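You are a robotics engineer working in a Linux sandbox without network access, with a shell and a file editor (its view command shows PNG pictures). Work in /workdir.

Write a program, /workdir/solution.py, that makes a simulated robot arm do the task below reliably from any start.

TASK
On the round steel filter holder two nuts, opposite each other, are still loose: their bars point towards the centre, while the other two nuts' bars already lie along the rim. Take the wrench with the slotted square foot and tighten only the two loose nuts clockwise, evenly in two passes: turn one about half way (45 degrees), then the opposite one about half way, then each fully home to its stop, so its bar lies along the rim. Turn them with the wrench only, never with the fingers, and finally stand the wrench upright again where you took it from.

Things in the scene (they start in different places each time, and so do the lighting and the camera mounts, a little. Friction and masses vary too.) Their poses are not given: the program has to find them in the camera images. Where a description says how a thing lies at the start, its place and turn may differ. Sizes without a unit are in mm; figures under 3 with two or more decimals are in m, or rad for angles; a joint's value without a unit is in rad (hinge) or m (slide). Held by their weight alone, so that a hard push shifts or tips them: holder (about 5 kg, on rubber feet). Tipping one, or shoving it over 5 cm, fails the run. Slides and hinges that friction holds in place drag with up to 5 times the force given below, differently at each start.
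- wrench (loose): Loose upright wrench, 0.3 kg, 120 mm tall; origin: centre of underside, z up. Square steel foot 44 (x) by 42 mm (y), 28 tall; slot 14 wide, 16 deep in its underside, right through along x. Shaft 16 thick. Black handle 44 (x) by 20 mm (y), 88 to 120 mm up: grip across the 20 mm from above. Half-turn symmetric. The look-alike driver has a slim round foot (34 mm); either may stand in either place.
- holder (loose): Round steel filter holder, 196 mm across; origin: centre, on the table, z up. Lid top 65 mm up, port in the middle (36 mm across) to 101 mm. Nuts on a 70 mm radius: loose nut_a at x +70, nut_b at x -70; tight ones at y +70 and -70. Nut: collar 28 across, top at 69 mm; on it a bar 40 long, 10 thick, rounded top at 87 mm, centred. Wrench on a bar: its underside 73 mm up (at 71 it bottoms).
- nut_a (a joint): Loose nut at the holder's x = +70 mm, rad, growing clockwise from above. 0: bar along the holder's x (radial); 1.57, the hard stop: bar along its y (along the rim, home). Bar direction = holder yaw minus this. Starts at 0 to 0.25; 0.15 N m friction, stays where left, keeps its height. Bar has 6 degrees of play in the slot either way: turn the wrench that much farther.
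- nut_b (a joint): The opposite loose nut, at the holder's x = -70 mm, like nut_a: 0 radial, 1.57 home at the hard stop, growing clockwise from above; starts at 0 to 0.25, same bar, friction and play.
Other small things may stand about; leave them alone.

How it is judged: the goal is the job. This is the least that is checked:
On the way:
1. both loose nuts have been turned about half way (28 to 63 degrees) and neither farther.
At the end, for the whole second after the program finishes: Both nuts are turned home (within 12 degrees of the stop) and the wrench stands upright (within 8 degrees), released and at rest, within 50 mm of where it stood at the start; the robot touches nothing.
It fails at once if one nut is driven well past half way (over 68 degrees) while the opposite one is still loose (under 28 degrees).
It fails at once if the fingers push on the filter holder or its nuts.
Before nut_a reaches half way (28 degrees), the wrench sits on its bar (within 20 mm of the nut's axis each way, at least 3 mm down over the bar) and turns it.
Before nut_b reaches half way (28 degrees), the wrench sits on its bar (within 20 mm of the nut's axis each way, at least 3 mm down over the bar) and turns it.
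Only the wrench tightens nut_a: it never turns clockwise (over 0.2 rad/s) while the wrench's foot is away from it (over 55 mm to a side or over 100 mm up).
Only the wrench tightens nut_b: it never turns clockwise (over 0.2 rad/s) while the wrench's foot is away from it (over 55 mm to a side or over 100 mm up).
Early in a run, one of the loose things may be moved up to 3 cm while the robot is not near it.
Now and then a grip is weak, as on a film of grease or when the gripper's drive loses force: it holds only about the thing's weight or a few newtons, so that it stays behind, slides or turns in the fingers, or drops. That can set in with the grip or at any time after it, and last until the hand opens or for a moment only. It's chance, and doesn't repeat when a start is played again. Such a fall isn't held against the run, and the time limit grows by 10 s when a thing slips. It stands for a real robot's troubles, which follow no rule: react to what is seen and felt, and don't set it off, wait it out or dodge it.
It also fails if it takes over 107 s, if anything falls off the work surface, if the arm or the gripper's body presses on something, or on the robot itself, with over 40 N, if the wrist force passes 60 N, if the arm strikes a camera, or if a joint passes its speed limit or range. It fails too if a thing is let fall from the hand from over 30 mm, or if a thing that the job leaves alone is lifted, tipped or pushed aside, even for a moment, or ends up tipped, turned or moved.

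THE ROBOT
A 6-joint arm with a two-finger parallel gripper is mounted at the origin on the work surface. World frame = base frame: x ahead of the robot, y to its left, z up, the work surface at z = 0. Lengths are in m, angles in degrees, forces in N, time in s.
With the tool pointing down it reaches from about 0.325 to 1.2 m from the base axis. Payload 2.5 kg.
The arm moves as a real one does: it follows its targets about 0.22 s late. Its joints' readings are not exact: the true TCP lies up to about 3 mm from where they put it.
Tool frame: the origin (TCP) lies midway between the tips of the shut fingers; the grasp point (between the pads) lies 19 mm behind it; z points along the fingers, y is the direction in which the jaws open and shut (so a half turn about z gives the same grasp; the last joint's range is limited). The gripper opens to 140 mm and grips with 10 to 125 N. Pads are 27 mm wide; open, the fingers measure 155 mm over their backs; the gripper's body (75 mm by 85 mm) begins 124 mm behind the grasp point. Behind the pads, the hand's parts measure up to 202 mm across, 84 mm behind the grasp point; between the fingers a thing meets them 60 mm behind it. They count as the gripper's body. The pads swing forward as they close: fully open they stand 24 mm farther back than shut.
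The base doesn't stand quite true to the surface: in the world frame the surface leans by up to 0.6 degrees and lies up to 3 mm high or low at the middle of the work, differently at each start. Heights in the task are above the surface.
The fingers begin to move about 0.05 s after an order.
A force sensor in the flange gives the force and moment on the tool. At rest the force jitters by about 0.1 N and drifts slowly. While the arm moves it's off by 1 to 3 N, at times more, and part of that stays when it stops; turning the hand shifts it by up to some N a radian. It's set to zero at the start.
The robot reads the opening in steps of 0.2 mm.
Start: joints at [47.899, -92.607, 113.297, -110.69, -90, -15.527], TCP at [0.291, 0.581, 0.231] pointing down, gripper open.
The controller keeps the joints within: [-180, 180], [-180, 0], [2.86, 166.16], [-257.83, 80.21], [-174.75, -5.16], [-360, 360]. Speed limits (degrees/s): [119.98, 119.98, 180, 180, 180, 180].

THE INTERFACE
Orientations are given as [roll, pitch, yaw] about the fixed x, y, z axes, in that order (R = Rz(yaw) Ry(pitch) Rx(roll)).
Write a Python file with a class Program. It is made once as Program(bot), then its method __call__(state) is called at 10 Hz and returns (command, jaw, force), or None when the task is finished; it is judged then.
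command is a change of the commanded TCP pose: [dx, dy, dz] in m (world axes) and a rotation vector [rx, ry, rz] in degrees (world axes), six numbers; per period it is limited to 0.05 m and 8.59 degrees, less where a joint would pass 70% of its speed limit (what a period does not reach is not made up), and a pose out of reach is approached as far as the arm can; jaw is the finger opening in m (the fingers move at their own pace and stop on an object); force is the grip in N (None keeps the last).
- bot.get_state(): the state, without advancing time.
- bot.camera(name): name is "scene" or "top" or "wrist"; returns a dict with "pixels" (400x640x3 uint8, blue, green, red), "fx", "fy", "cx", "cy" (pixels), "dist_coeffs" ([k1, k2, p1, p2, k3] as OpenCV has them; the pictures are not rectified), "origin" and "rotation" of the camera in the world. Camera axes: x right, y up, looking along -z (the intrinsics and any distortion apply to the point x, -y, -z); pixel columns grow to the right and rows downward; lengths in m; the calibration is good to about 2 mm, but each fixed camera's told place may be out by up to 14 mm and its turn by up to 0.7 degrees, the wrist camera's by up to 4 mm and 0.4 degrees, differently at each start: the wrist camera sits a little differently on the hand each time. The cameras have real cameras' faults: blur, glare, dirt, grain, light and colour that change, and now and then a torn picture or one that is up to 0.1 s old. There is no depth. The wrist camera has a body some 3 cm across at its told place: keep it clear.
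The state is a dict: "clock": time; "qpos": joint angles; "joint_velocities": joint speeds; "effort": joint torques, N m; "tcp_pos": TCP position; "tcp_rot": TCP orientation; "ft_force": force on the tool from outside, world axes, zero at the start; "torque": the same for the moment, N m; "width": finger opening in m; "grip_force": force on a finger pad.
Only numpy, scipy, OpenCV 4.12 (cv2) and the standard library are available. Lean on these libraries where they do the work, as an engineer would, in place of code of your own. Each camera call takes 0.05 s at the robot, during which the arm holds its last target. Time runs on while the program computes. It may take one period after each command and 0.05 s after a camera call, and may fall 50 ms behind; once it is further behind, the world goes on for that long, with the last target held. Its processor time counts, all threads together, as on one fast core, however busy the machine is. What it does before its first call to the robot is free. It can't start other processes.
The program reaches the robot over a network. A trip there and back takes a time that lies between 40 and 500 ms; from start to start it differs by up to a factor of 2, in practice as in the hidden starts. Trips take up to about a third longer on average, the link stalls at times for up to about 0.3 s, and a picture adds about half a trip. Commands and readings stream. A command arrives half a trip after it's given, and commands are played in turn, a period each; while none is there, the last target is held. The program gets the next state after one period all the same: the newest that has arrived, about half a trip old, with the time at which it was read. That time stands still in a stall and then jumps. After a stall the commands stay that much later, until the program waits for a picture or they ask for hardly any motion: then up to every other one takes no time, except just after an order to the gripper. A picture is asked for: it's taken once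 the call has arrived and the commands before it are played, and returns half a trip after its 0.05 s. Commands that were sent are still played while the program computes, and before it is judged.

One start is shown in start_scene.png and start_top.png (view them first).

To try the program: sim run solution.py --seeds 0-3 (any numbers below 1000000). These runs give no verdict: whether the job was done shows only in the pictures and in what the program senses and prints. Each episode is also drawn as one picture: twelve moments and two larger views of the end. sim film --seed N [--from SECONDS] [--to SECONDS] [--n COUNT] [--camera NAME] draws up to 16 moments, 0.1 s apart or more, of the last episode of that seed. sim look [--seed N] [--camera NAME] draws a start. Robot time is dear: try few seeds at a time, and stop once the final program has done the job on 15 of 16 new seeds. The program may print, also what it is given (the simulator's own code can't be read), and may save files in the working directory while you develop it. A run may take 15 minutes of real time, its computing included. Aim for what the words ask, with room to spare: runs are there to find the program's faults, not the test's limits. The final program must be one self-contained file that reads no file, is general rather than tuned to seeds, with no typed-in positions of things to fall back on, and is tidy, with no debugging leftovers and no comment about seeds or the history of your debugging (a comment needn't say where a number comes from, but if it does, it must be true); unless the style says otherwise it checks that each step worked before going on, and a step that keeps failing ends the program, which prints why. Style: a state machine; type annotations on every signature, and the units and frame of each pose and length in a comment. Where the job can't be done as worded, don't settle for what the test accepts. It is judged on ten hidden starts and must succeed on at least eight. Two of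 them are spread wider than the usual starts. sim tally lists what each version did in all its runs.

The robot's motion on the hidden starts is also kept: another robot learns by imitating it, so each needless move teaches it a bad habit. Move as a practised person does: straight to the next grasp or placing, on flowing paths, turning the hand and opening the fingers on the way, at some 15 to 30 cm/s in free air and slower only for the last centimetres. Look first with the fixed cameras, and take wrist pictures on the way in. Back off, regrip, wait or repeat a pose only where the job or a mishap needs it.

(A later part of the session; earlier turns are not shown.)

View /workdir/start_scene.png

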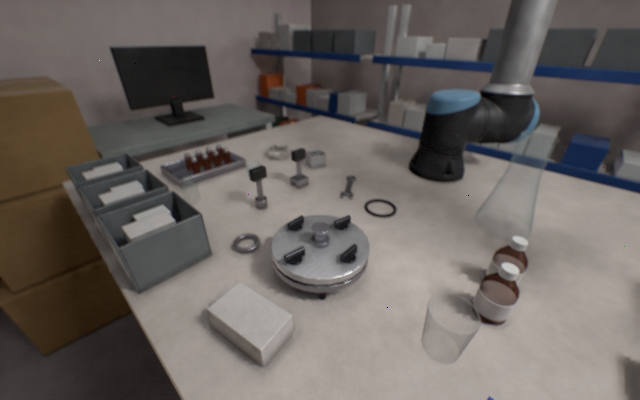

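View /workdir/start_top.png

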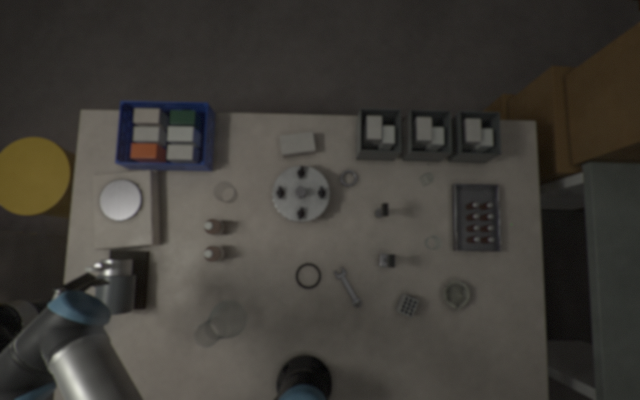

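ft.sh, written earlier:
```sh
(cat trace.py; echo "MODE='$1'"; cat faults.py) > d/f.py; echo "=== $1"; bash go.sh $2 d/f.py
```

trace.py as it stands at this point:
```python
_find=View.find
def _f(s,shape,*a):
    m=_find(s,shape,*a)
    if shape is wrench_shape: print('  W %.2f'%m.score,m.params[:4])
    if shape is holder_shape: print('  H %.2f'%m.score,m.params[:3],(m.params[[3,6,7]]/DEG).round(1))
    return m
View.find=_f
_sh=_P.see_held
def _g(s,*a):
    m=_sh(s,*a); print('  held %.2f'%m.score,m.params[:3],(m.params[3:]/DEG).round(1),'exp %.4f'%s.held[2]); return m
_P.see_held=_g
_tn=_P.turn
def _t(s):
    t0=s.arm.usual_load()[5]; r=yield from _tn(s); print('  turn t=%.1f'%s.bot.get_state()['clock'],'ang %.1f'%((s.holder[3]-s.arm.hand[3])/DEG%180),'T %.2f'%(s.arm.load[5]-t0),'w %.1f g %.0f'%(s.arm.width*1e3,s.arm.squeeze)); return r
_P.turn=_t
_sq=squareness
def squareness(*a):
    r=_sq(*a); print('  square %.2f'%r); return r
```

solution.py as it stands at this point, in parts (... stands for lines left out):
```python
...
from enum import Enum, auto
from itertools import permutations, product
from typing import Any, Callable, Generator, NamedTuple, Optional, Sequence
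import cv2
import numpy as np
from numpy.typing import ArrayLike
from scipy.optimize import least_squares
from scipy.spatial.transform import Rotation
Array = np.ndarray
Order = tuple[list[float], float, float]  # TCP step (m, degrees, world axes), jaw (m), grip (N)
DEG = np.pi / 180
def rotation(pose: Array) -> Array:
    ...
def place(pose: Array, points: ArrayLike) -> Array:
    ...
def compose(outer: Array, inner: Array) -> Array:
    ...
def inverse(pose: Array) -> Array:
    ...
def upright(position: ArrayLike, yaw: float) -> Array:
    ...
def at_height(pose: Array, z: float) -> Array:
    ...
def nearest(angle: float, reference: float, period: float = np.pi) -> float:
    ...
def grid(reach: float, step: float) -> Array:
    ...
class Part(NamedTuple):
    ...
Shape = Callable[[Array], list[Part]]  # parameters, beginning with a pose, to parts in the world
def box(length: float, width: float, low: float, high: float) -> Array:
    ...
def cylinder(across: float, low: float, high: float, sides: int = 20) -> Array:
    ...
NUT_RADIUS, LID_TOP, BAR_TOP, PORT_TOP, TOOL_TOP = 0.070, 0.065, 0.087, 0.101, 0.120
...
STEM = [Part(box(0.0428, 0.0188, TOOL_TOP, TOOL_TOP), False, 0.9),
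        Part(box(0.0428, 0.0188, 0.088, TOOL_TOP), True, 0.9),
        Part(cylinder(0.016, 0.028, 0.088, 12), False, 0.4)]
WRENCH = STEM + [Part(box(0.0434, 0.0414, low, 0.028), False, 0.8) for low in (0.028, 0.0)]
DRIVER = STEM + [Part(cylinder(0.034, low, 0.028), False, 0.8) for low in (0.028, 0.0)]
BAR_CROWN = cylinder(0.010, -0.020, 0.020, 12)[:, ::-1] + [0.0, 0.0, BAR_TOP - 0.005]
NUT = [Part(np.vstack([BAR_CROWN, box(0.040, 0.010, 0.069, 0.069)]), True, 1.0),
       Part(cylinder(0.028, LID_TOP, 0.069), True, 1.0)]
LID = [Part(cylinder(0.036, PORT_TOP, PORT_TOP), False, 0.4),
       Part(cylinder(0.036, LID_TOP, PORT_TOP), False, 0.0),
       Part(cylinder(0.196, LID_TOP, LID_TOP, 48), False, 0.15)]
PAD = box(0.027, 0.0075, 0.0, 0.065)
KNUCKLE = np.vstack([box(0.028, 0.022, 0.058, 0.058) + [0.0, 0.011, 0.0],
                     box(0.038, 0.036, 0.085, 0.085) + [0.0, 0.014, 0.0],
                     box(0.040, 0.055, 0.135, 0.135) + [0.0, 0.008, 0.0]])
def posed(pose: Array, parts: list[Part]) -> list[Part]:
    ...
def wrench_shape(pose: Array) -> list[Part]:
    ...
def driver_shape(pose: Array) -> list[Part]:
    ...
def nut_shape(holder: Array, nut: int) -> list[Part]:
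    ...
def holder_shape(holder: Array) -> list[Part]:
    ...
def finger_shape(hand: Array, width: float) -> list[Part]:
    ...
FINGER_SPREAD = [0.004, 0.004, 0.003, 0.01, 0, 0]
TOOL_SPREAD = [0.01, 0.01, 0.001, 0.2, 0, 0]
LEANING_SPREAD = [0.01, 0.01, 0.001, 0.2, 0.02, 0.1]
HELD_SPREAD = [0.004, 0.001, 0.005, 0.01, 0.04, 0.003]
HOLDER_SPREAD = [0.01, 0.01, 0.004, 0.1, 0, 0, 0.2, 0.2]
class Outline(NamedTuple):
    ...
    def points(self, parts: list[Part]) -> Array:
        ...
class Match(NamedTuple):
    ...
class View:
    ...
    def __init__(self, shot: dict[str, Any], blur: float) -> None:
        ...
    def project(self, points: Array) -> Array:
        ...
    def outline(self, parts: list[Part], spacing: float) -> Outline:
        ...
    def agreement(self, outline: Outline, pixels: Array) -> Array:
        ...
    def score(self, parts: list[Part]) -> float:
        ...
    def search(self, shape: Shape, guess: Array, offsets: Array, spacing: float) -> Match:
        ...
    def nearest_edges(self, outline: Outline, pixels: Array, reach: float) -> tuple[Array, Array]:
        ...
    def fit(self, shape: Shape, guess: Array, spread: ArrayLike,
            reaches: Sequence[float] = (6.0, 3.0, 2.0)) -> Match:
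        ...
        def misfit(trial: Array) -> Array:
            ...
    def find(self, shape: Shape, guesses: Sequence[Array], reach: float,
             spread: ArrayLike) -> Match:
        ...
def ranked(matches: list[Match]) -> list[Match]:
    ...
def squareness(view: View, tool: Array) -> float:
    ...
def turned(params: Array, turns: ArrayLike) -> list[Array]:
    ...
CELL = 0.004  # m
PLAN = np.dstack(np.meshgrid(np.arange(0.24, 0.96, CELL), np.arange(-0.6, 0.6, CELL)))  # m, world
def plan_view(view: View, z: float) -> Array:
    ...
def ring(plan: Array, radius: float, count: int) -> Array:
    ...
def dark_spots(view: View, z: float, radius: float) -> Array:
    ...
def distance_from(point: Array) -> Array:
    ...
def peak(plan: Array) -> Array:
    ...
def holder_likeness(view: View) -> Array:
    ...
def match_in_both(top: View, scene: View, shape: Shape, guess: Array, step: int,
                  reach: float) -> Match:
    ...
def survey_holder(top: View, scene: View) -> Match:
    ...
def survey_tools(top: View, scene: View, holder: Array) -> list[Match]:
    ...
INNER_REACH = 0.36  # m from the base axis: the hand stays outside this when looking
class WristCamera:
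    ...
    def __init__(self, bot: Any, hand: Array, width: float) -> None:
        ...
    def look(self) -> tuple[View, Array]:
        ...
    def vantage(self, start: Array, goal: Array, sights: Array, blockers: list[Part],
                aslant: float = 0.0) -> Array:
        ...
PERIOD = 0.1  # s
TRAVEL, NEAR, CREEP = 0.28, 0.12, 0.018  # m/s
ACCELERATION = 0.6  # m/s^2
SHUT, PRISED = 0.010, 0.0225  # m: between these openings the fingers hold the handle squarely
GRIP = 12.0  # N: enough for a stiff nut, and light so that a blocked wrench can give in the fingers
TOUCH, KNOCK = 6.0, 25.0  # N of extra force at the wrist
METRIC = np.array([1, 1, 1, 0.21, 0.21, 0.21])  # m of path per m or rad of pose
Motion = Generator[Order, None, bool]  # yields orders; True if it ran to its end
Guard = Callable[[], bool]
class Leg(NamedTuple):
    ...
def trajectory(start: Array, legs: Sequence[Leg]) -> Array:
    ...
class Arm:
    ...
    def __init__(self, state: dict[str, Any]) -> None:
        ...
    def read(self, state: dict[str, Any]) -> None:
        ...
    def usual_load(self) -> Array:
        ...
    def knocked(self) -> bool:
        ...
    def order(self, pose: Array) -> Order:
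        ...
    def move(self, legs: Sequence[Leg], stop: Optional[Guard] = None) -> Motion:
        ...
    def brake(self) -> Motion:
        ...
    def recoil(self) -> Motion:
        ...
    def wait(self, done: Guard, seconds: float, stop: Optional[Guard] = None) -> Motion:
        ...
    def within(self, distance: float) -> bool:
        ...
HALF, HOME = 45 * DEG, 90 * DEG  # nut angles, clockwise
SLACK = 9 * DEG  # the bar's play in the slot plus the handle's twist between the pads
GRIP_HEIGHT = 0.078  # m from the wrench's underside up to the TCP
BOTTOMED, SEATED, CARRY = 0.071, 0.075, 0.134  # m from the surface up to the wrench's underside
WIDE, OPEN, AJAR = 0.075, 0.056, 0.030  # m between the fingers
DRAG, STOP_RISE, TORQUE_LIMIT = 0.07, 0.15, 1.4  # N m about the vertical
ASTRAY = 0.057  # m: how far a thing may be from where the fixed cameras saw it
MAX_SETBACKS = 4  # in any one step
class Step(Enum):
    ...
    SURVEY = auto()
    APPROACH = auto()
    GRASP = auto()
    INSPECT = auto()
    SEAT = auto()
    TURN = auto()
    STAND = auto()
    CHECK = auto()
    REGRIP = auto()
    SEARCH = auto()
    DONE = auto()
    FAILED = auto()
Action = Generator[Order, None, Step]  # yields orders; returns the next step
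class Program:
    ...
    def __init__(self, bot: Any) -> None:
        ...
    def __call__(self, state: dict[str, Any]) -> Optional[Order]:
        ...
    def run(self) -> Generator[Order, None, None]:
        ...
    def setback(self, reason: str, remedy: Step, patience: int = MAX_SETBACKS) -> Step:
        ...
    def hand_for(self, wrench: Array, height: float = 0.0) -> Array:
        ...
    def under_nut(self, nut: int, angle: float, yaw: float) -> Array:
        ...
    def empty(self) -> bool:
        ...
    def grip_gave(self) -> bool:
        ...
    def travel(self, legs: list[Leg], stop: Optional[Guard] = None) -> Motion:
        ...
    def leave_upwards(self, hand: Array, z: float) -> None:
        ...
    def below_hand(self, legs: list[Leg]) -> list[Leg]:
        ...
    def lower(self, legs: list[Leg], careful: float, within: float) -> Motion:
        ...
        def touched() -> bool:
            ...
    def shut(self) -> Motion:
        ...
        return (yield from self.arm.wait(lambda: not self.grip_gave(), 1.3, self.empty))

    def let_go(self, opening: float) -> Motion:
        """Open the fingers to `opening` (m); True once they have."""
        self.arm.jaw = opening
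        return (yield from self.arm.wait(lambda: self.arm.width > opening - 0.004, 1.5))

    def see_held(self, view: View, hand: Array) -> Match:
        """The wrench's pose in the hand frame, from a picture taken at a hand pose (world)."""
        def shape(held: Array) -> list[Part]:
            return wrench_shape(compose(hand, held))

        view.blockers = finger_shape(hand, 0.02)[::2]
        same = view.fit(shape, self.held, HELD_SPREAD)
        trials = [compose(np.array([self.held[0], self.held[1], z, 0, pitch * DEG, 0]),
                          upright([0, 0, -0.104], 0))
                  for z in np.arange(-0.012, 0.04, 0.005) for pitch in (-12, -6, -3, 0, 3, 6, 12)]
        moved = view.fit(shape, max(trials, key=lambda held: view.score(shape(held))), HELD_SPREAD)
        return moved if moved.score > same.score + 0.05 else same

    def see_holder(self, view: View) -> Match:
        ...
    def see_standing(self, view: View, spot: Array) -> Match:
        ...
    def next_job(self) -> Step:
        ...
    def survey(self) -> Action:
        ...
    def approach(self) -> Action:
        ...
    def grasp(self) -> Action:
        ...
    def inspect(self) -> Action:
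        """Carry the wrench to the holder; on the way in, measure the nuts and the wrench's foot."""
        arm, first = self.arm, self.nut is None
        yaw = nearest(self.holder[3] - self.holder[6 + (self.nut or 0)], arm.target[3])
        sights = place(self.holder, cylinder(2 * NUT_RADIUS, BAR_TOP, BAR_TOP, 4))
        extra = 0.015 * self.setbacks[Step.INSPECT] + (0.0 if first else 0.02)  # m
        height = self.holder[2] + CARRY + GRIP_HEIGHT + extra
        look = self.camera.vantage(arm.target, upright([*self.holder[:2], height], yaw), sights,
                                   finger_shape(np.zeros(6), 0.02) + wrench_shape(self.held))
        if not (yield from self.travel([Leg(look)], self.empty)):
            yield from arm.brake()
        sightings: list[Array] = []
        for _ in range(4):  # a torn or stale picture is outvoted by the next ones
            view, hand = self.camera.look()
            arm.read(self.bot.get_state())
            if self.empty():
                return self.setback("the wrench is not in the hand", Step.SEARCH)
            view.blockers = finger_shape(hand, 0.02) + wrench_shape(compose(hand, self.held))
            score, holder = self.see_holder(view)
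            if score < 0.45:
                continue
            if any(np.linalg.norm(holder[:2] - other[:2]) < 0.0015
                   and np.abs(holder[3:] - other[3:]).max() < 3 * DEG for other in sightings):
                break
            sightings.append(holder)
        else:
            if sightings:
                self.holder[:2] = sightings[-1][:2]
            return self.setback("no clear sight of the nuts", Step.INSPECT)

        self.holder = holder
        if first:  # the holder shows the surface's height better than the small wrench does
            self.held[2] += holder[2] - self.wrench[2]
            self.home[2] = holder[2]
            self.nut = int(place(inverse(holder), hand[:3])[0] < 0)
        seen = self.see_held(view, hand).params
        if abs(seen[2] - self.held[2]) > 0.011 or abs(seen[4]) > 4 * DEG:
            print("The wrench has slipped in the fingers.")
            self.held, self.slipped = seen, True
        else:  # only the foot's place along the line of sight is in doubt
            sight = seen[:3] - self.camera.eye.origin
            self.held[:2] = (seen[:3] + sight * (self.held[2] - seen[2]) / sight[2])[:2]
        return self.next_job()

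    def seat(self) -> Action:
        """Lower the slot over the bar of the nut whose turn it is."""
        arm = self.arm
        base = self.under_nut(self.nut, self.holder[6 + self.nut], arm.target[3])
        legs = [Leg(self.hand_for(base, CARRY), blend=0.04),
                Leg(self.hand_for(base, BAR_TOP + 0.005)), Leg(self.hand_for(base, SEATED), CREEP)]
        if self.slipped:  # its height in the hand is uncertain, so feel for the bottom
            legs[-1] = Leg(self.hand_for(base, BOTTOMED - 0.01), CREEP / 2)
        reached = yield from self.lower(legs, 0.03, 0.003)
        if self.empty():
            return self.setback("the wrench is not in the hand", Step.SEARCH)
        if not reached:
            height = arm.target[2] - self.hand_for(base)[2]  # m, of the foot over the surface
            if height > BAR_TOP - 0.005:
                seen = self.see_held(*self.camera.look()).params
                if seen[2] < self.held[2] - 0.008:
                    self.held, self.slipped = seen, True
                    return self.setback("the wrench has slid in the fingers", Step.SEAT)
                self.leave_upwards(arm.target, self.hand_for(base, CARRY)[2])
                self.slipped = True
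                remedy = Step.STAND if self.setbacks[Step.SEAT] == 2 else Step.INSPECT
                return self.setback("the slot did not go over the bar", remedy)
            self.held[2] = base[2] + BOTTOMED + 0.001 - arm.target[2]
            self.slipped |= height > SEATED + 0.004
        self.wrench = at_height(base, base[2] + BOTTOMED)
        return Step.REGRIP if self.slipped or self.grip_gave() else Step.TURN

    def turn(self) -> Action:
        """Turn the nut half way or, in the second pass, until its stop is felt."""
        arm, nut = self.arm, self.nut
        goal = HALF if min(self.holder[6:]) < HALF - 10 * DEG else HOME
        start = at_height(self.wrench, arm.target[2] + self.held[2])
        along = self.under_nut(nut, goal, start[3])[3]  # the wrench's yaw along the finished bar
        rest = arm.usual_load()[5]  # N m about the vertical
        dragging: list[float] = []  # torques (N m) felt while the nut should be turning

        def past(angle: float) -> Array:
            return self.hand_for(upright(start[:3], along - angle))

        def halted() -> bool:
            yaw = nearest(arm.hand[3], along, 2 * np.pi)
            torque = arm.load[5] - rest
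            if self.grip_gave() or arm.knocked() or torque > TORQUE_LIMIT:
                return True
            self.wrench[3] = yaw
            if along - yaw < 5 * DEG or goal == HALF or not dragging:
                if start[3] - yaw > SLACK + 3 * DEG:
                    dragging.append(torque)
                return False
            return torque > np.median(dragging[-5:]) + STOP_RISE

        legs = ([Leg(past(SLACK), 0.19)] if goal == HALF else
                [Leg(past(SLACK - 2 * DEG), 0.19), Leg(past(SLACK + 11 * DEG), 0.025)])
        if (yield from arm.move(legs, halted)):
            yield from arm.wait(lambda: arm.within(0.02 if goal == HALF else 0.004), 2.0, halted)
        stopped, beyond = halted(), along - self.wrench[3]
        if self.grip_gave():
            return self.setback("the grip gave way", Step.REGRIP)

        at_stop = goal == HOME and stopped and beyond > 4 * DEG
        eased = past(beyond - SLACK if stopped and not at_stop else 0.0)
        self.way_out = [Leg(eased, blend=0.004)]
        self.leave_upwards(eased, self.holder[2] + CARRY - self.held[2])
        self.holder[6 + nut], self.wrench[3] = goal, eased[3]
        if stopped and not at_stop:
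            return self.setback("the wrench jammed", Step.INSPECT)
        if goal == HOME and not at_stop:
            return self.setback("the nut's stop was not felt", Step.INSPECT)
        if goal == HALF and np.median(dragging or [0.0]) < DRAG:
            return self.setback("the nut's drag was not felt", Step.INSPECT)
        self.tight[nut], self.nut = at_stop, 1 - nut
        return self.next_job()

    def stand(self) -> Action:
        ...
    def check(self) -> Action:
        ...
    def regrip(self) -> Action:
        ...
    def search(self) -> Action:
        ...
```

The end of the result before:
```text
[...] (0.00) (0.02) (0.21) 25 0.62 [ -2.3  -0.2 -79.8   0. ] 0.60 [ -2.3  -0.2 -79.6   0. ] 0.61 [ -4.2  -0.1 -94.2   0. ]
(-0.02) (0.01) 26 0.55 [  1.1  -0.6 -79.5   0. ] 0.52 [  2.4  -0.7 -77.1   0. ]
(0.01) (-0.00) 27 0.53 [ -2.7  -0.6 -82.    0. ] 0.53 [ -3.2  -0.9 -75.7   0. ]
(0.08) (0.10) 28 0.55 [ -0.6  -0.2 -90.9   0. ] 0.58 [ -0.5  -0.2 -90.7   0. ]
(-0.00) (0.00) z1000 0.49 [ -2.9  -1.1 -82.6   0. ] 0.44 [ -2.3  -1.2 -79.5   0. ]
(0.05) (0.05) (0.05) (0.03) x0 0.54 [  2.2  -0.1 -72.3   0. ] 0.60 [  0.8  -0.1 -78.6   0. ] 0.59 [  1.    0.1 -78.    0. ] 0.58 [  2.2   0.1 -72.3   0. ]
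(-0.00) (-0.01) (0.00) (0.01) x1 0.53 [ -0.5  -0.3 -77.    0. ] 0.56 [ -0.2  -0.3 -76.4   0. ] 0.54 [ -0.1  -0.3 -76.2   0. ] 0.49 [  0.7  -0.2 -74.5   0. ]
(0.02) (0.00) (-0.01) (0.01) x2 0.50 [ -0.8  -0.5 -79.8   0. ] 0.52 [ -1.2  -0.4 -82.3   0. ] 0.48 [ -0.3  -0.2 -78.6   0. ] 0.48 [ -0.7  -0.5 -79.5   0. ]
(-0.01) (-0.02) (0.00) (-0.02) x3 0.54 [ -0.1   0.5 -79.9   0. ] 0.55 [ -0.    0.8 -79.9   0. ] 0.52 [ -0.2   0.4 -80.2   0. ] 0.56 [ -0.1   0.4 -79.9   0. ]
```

```bash
cd /workdir; python3 - <<'E'
def rep(s,a,b):
    assert s.count(a)==1,a
    return s.replace(a,b)
s=open('p3.py').read()
s=rep(s,'''hand: Array) -> Match:
        """The wrench's pose in the hand frame, from a picture taken at a hand pose (world)."""''','''hand: Array) -> bool:
        """Update `held` from a picture taken at a hand pose (world); True if the wrench slipped."""''')
s=rep(s,"        return moved if moved.score > same.score + 0.05 else same\n",'''        change = np.abs(moved.params - self.held)
        if moved.score > same.score + 0.05 and (change[2] > 0.011 or change[4] > 4 * DEG):
            self.held, self.slipped = moved.params, True
            return True
        sight = same.params[:3] - view.origin  # the picture tells the foot's direction, not depth
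        self.held[:2] = (view.origin + sight * (self.held[2] - view.origin[2]) / sight[2])[:2]
        return False
''')
a=s.index("        seen = self.see_held(view, hand)"); b=s.index("        return self.next_job()",a)
s=s[:a]+'''        if self.see_held(view, hand):
            print("INSPECT: the wrench has slipped in the fingers; it will be gripped anew.")
'''+s[b:]
s=rep(s,'''                seen = self.see_held(*self.camera.look()).params
                if seen[2] < self.held[2] - 0.008:
                    self.held, self.slipped = seen, True
''','''                if self.see_held(*self.camera.look()):
''')
open('p3.py','w').write(s)
s=open('trace.py').read()
s=rep(s,"print('  held %.2f'%m.score,m.params[:3],(m.params[3:]/DEG).round(1),'exp %.4f'%s.held[2])","print('  held',m,s.held)")
open('trace.py','w').write(s)
E
(bash ft.sh slide 30; bash ft.sh onnut 31) | grep -v -e '  [HW] ' -e square; python3 -m pyflakes solution.py; awk 'length>100' solution.py; md5sum solution.py; sim run solution.py --seeds 2000-2015 | tee d/final.log | sed 's/(forces smoothed.*limit)//' | grep -v -e printed: -e drawn
```

```text
=== slide
seed 30: ran (40.48 s, 0.91 s of it while the program computed)
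  peaks : {'wrist_N': 34.55, 'joint_speed': 0.43}
      held False [-0.0016 -0.0003 -0.0793  0.      0.      0.    ]
      turn t=12.8 ang 49.8 T 0.53 w 19.7 g 20
      >> slide
      held True [-0.0042  0.0002 -0.0995 -0.0021  0.     -0.0004]
    SEAT: the wrench has slid in the fingers; going on with SEAT.
      turn t=23.7 ang 49.7 T 0.67 w 19.7 g 21
      turn t=28.4 ang 98.5 T 0.71 w 19.7 g 21
      turn t=33.6 ang 99.3 T 0.93 w 19.7 g 25
    Both nuts are at their stops and the wrench stands in its place.
seed 30 drawn, picture: /workdir/pics/film_86_30.png
1 run
=== onnut
seed 31: ran (40.88 s, 1.27 s of it while the program computed)
  peaks : {'wrist_N': 6.89, 'joint_speed': 0.4}
      held False [ 0.0018 -0.0008 -0.0749  0.      0.      0.    ]
      turn t=13.6 ang 49.9 T 0.25 w 19.5 g 16
      >> fault onnut
    SEAT: the wrench is not in the hand; going on with SEARCH.
      held False [ 0.0003 -0.0006 -0.078   0.      0.      0.    ]
      turn t=24.6 ang 51.3 T 0.34 w 19.7 g 15
      turn t=29.2 ang 98.3 T 0.57 w 19.7 g 17
      turn t=34.2 ang 98.1 T 0.55 w 19.7 g 17
    Both nuts are at their stops and the wrench stands in its place.
seed 31 drawn, picture: /workdir/pics/film_87_31.png
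1 run
295050b012ffbb6fefafbdcd88ba453f  solution.py
seed 2000: ran (35.0 s, 0.75 s of it while the program computed)
  peaks : {'wrist_N': 6.9, 'joint_speed': 0.29}
    Both nuts are at their stops and the wrench stands in its place.
seed 2001: ran (34.73 s, 0.74 s of it while the program computed)
  peaks : {'wrist_N': 8.2, 'joint_speed': 0.36}
    Both nuts are at their stops and the wrench stands in its place.
seed 2002: ran (37.14 s, 0.74 s of it while the program computed)
  peaks : {'wrist_N': 8.12, 'joint_speed': 0.35}
    Both nuts are at their stops and the wrench stands in its place.
seed 2003: ran (34.72 s, 0.77 s of it while the program computed)
  peaks : {'wrist_N': 8.36, 'joint_speed': 0.35}
    Both nuts are at their stops and the wrench stands in its place.
seed 2004: ran (34.91 s, 0.66 s of it while the program computed)
  peaks : {'wrist_N': 7.82, 'joint_speed': 0.28}
    Both nuts are at their stops and the wrench stands in its place.
seed 2005: ran (34.26 s, 0.54 s of it while the program computed)
  peaks : {'wrist_N': 10.72, 'joint_speed': 0.37}
    Both nuts are at their stops and the wrench stands in its place.
seed 2006: ran (36.43 s, 0.8 s of it while the program computed)
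  peaks : {'wrist_N': 8.18, 'joint_speed': 0.29}
    Both nuts are at their stops and the wrench stands in its place.
seed 2007: ran (34.64 s, 0.81 s of it while the program computed)
  peaks : {'wrist_N': 10.19, 'joint_speed': 0.31}
    Both nuts are at their stops and the wrench stands in its place.
seed 2008: ran (36.59 s, 0.78 s of it while the program computed)
  peaks : {'wrist_N': 6.36, 'joint_speed': 0.32}
    Both nuts are at their stops and the wrench stands in its place.
seed 2009: ran (36.68 s, 0.8 s of it while the program computed)
  peaks : {'wrist_N': 7.75, 'joint_speed': 0.33}
    Both nuts are at their stops and the wrench stands in its place.
seed 2010: ran (35.8 s, 0.76 s of it while the program computed)
  peaks : {'wrist_N': 8.44, 'joint_speed': 0.3}
    Both nuts are at their stops and the wrench stands in its place.
seed 2011: ran (36.11 s, 0.82 s of it while the program computed)
  peaks : {'wrist_N': 10.19, 'joint_speed': 0.3}
    Both nuts are at their stops and the wrench stands in its place.
seed 2012: ran (36.53 s, 0.82 s of it while the program computed)
  peaks : {'wrist_N': 9.88, 'joint_speed': 0.3}
    Both nuts are at their stops and the wrench stands in its place.
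seed 2013: ran (35.27 s, 0.7 s of it while the program computed)
  peaks : {'wrist_N': 8.52, 'joint_speed': 0.29}
    Both nuts are at their stops and the wrench stands in its place.
seed 2014: ran (37.26 s, 0.79 s of it while the program computed)
  peaks : {'wrist_N': 4.75, 'joint_speed': 0.3}
    Both nuts are at their stops and the wrench stands in its place.
seed 2015: ran (36.59 s, 0.77 s of it while the program computed)
  peaks : {'wrist_N': 6.86, 'joint_speed': 0.38}
    Both nuts are at their stops and the wrench stands in its place.
16 run
```

```bash
cd /workdir; sim tally | tail -2; md5sum solution.py; python3 - <<'E'
import re,cv2,numpy as np,ast
F=re.findall(r'picture: (\S+)',open('d/final.log').read())
T=[cv2.resize(cv2.imread(f)[810:970,800:1030],None,fx=2.1,fy=2.1,interpolation=cv2.INTER_CUBIC) for f in F]
cv2.imwrite('d/T.png',np.vstack([np.hstack(T[i*4:i*4+4]) for i in range(4)]))
t=ast.parse(open('solution.py').read())
print('unannotated:',[n.name for n in ast.walk(t) if isinstance(n,ast.FunctionDef) and (n.returns is None or any(a.annotation is None and a.arg!='self' for a in n.args.args))])
T=[cv2.resize(cv2.imread(f)[675:1125,:600],None,fx=.7,fy=.7) for f in F]
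cv2.imwrite('d/W.png',np.vstack([np.hstack(T[i*4:i*4+4]) for i in range(4)]))
E
grep -n -i -e seed -e 'open(' -e pickle solution.py; sim film --seed 2003 --from 10 --to 31 --n 16 --camera wrist | tee d/o; cp $(grep -o '/workdir.*png' d/o) d/F.png
```

View /workdir/d/T.png

View /workdir/d/W.png

View /workdir/d/F.png

```text
version 22, dev.py: 1 runs, on seeds 31; peak wrist force 7 N, highest fall 0 mm, largest shift of a thing to be left alone 1 mm
version 23, solution.py as it stands: 16 runs, on seeds 2000-2015; peak wrist force 11 N, highest fall 0 mm, largest shift of a thing to be left alone 7 mm
295050b012ffbb6fefafbdcd88ba453f  solution.py
unannotated: []
picture: /workdir/pics/part_1_2003.png
```

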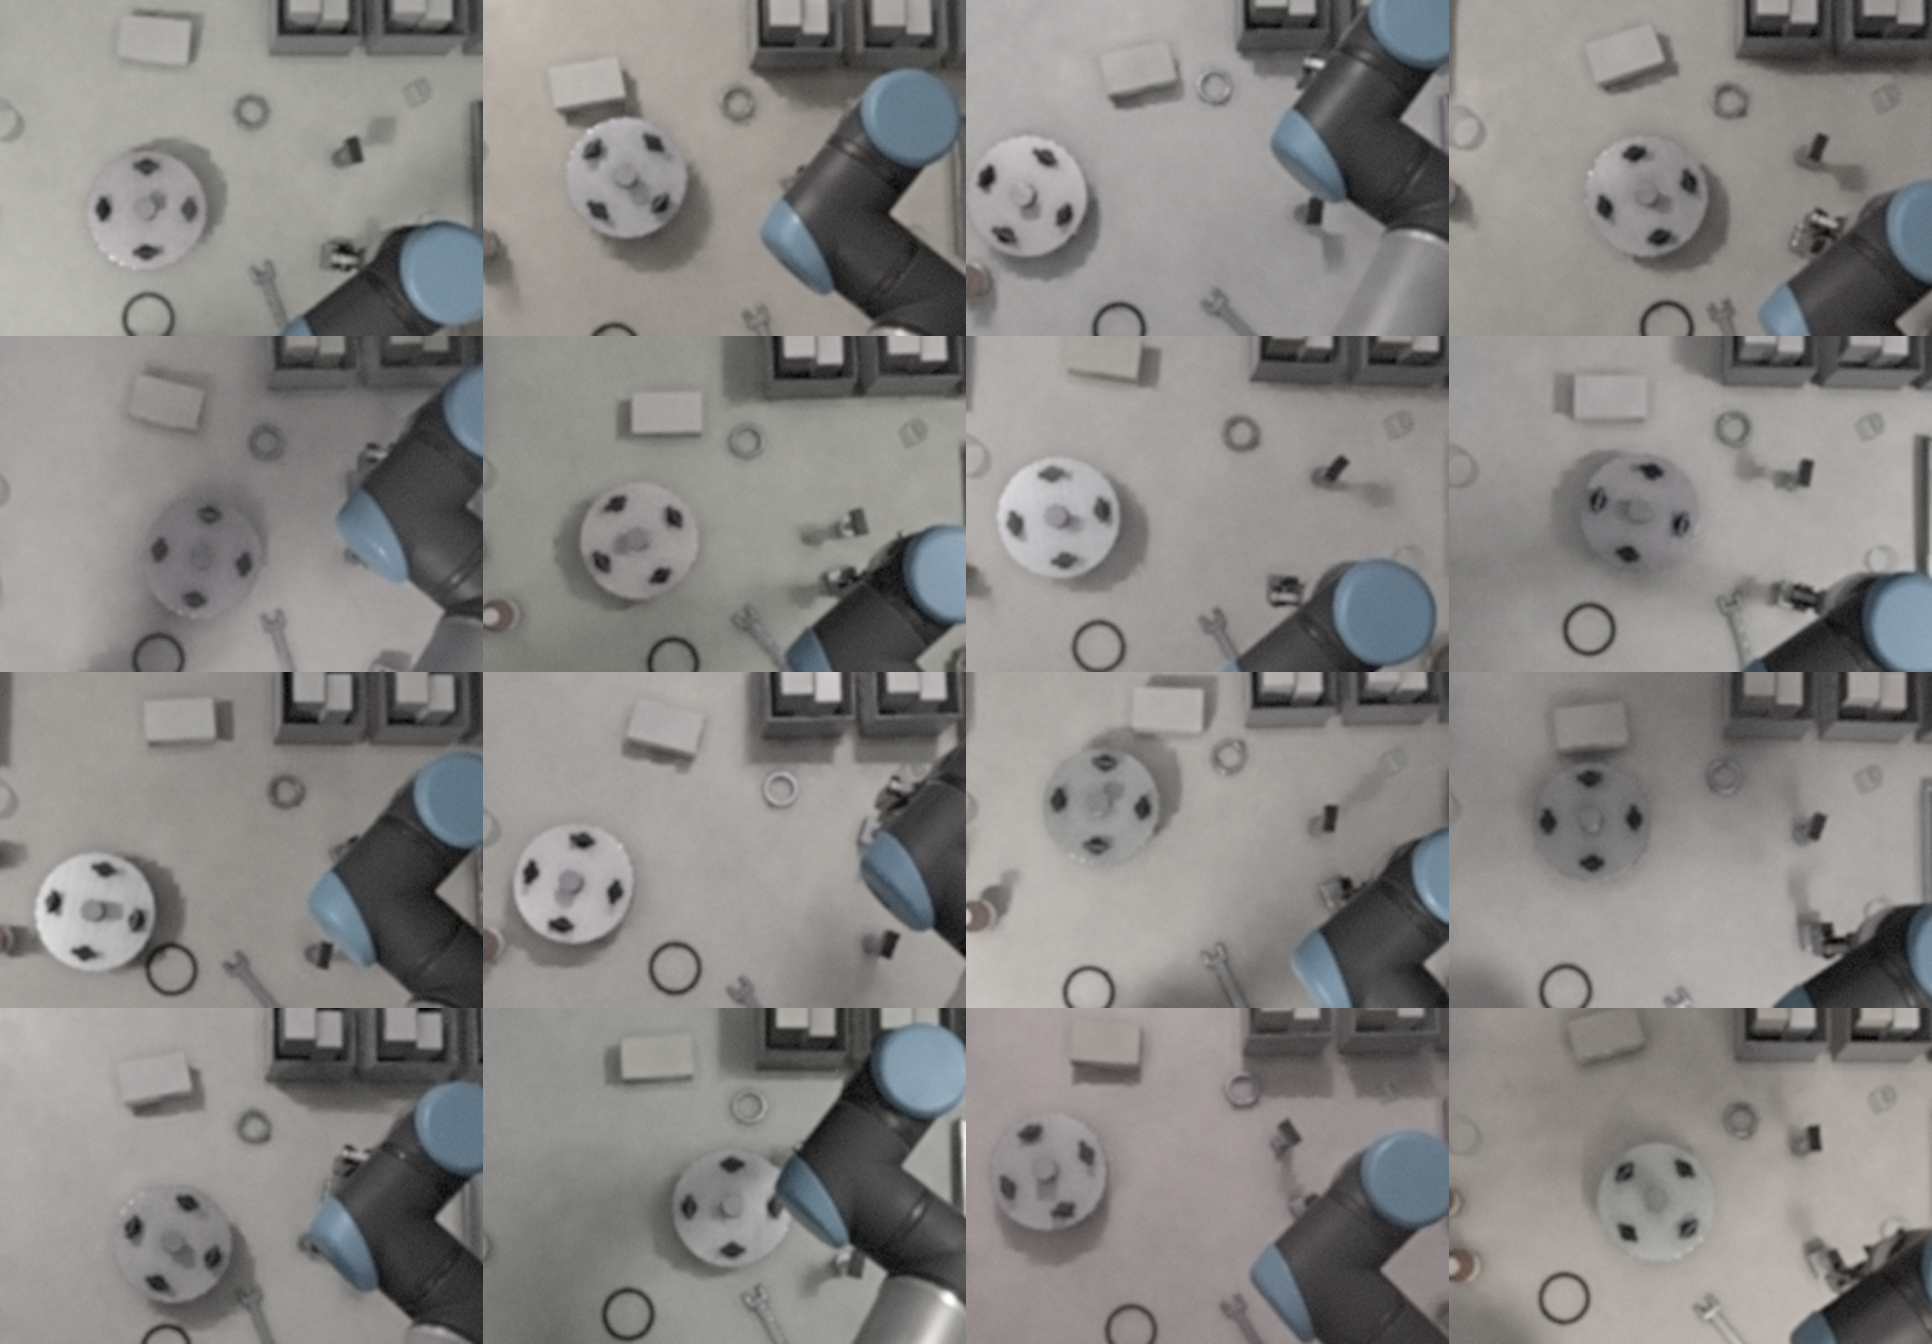

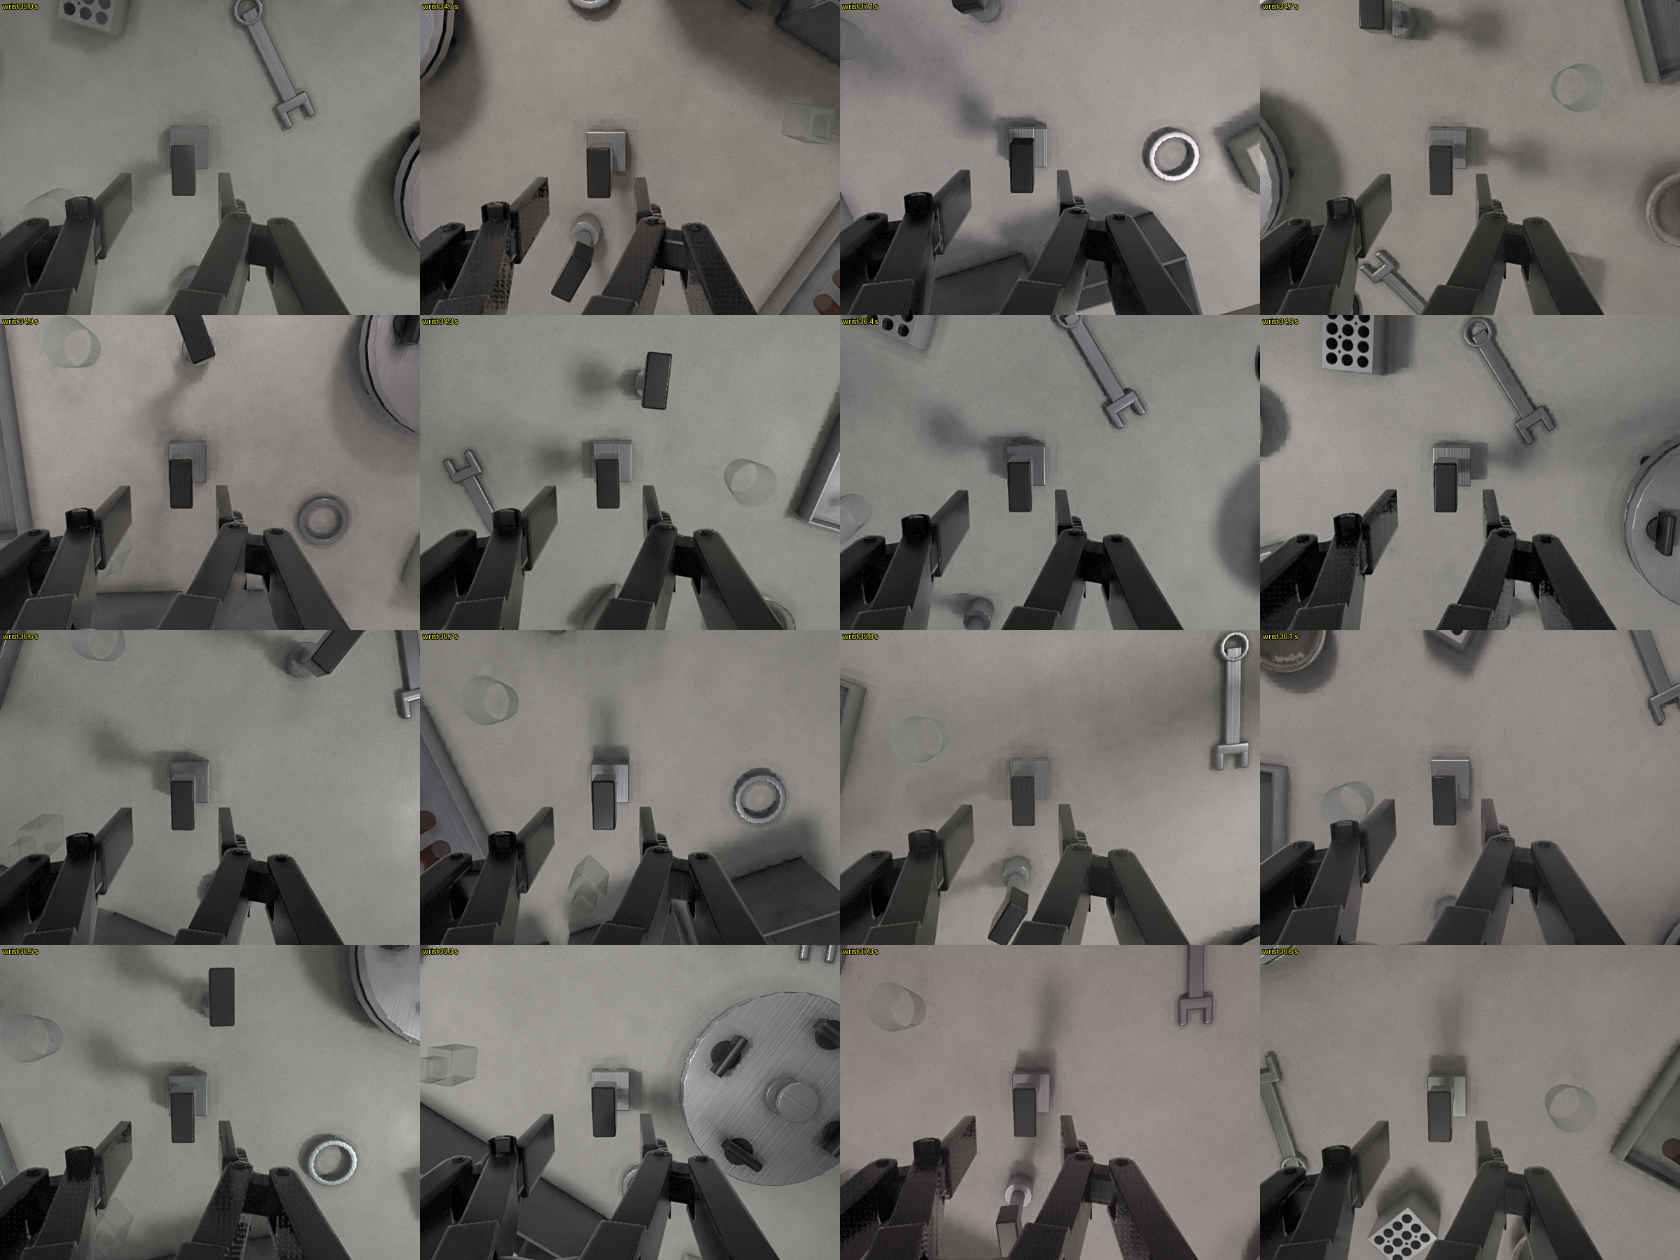

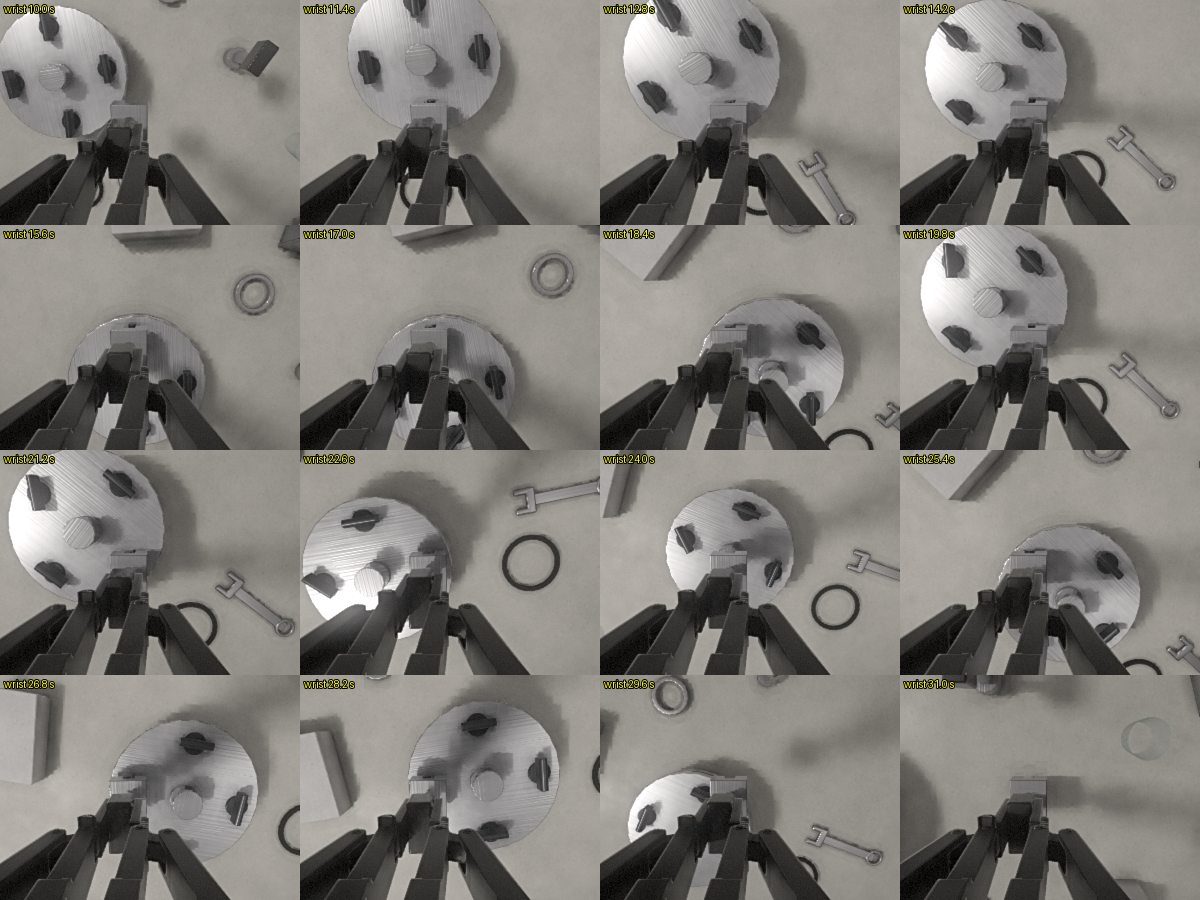

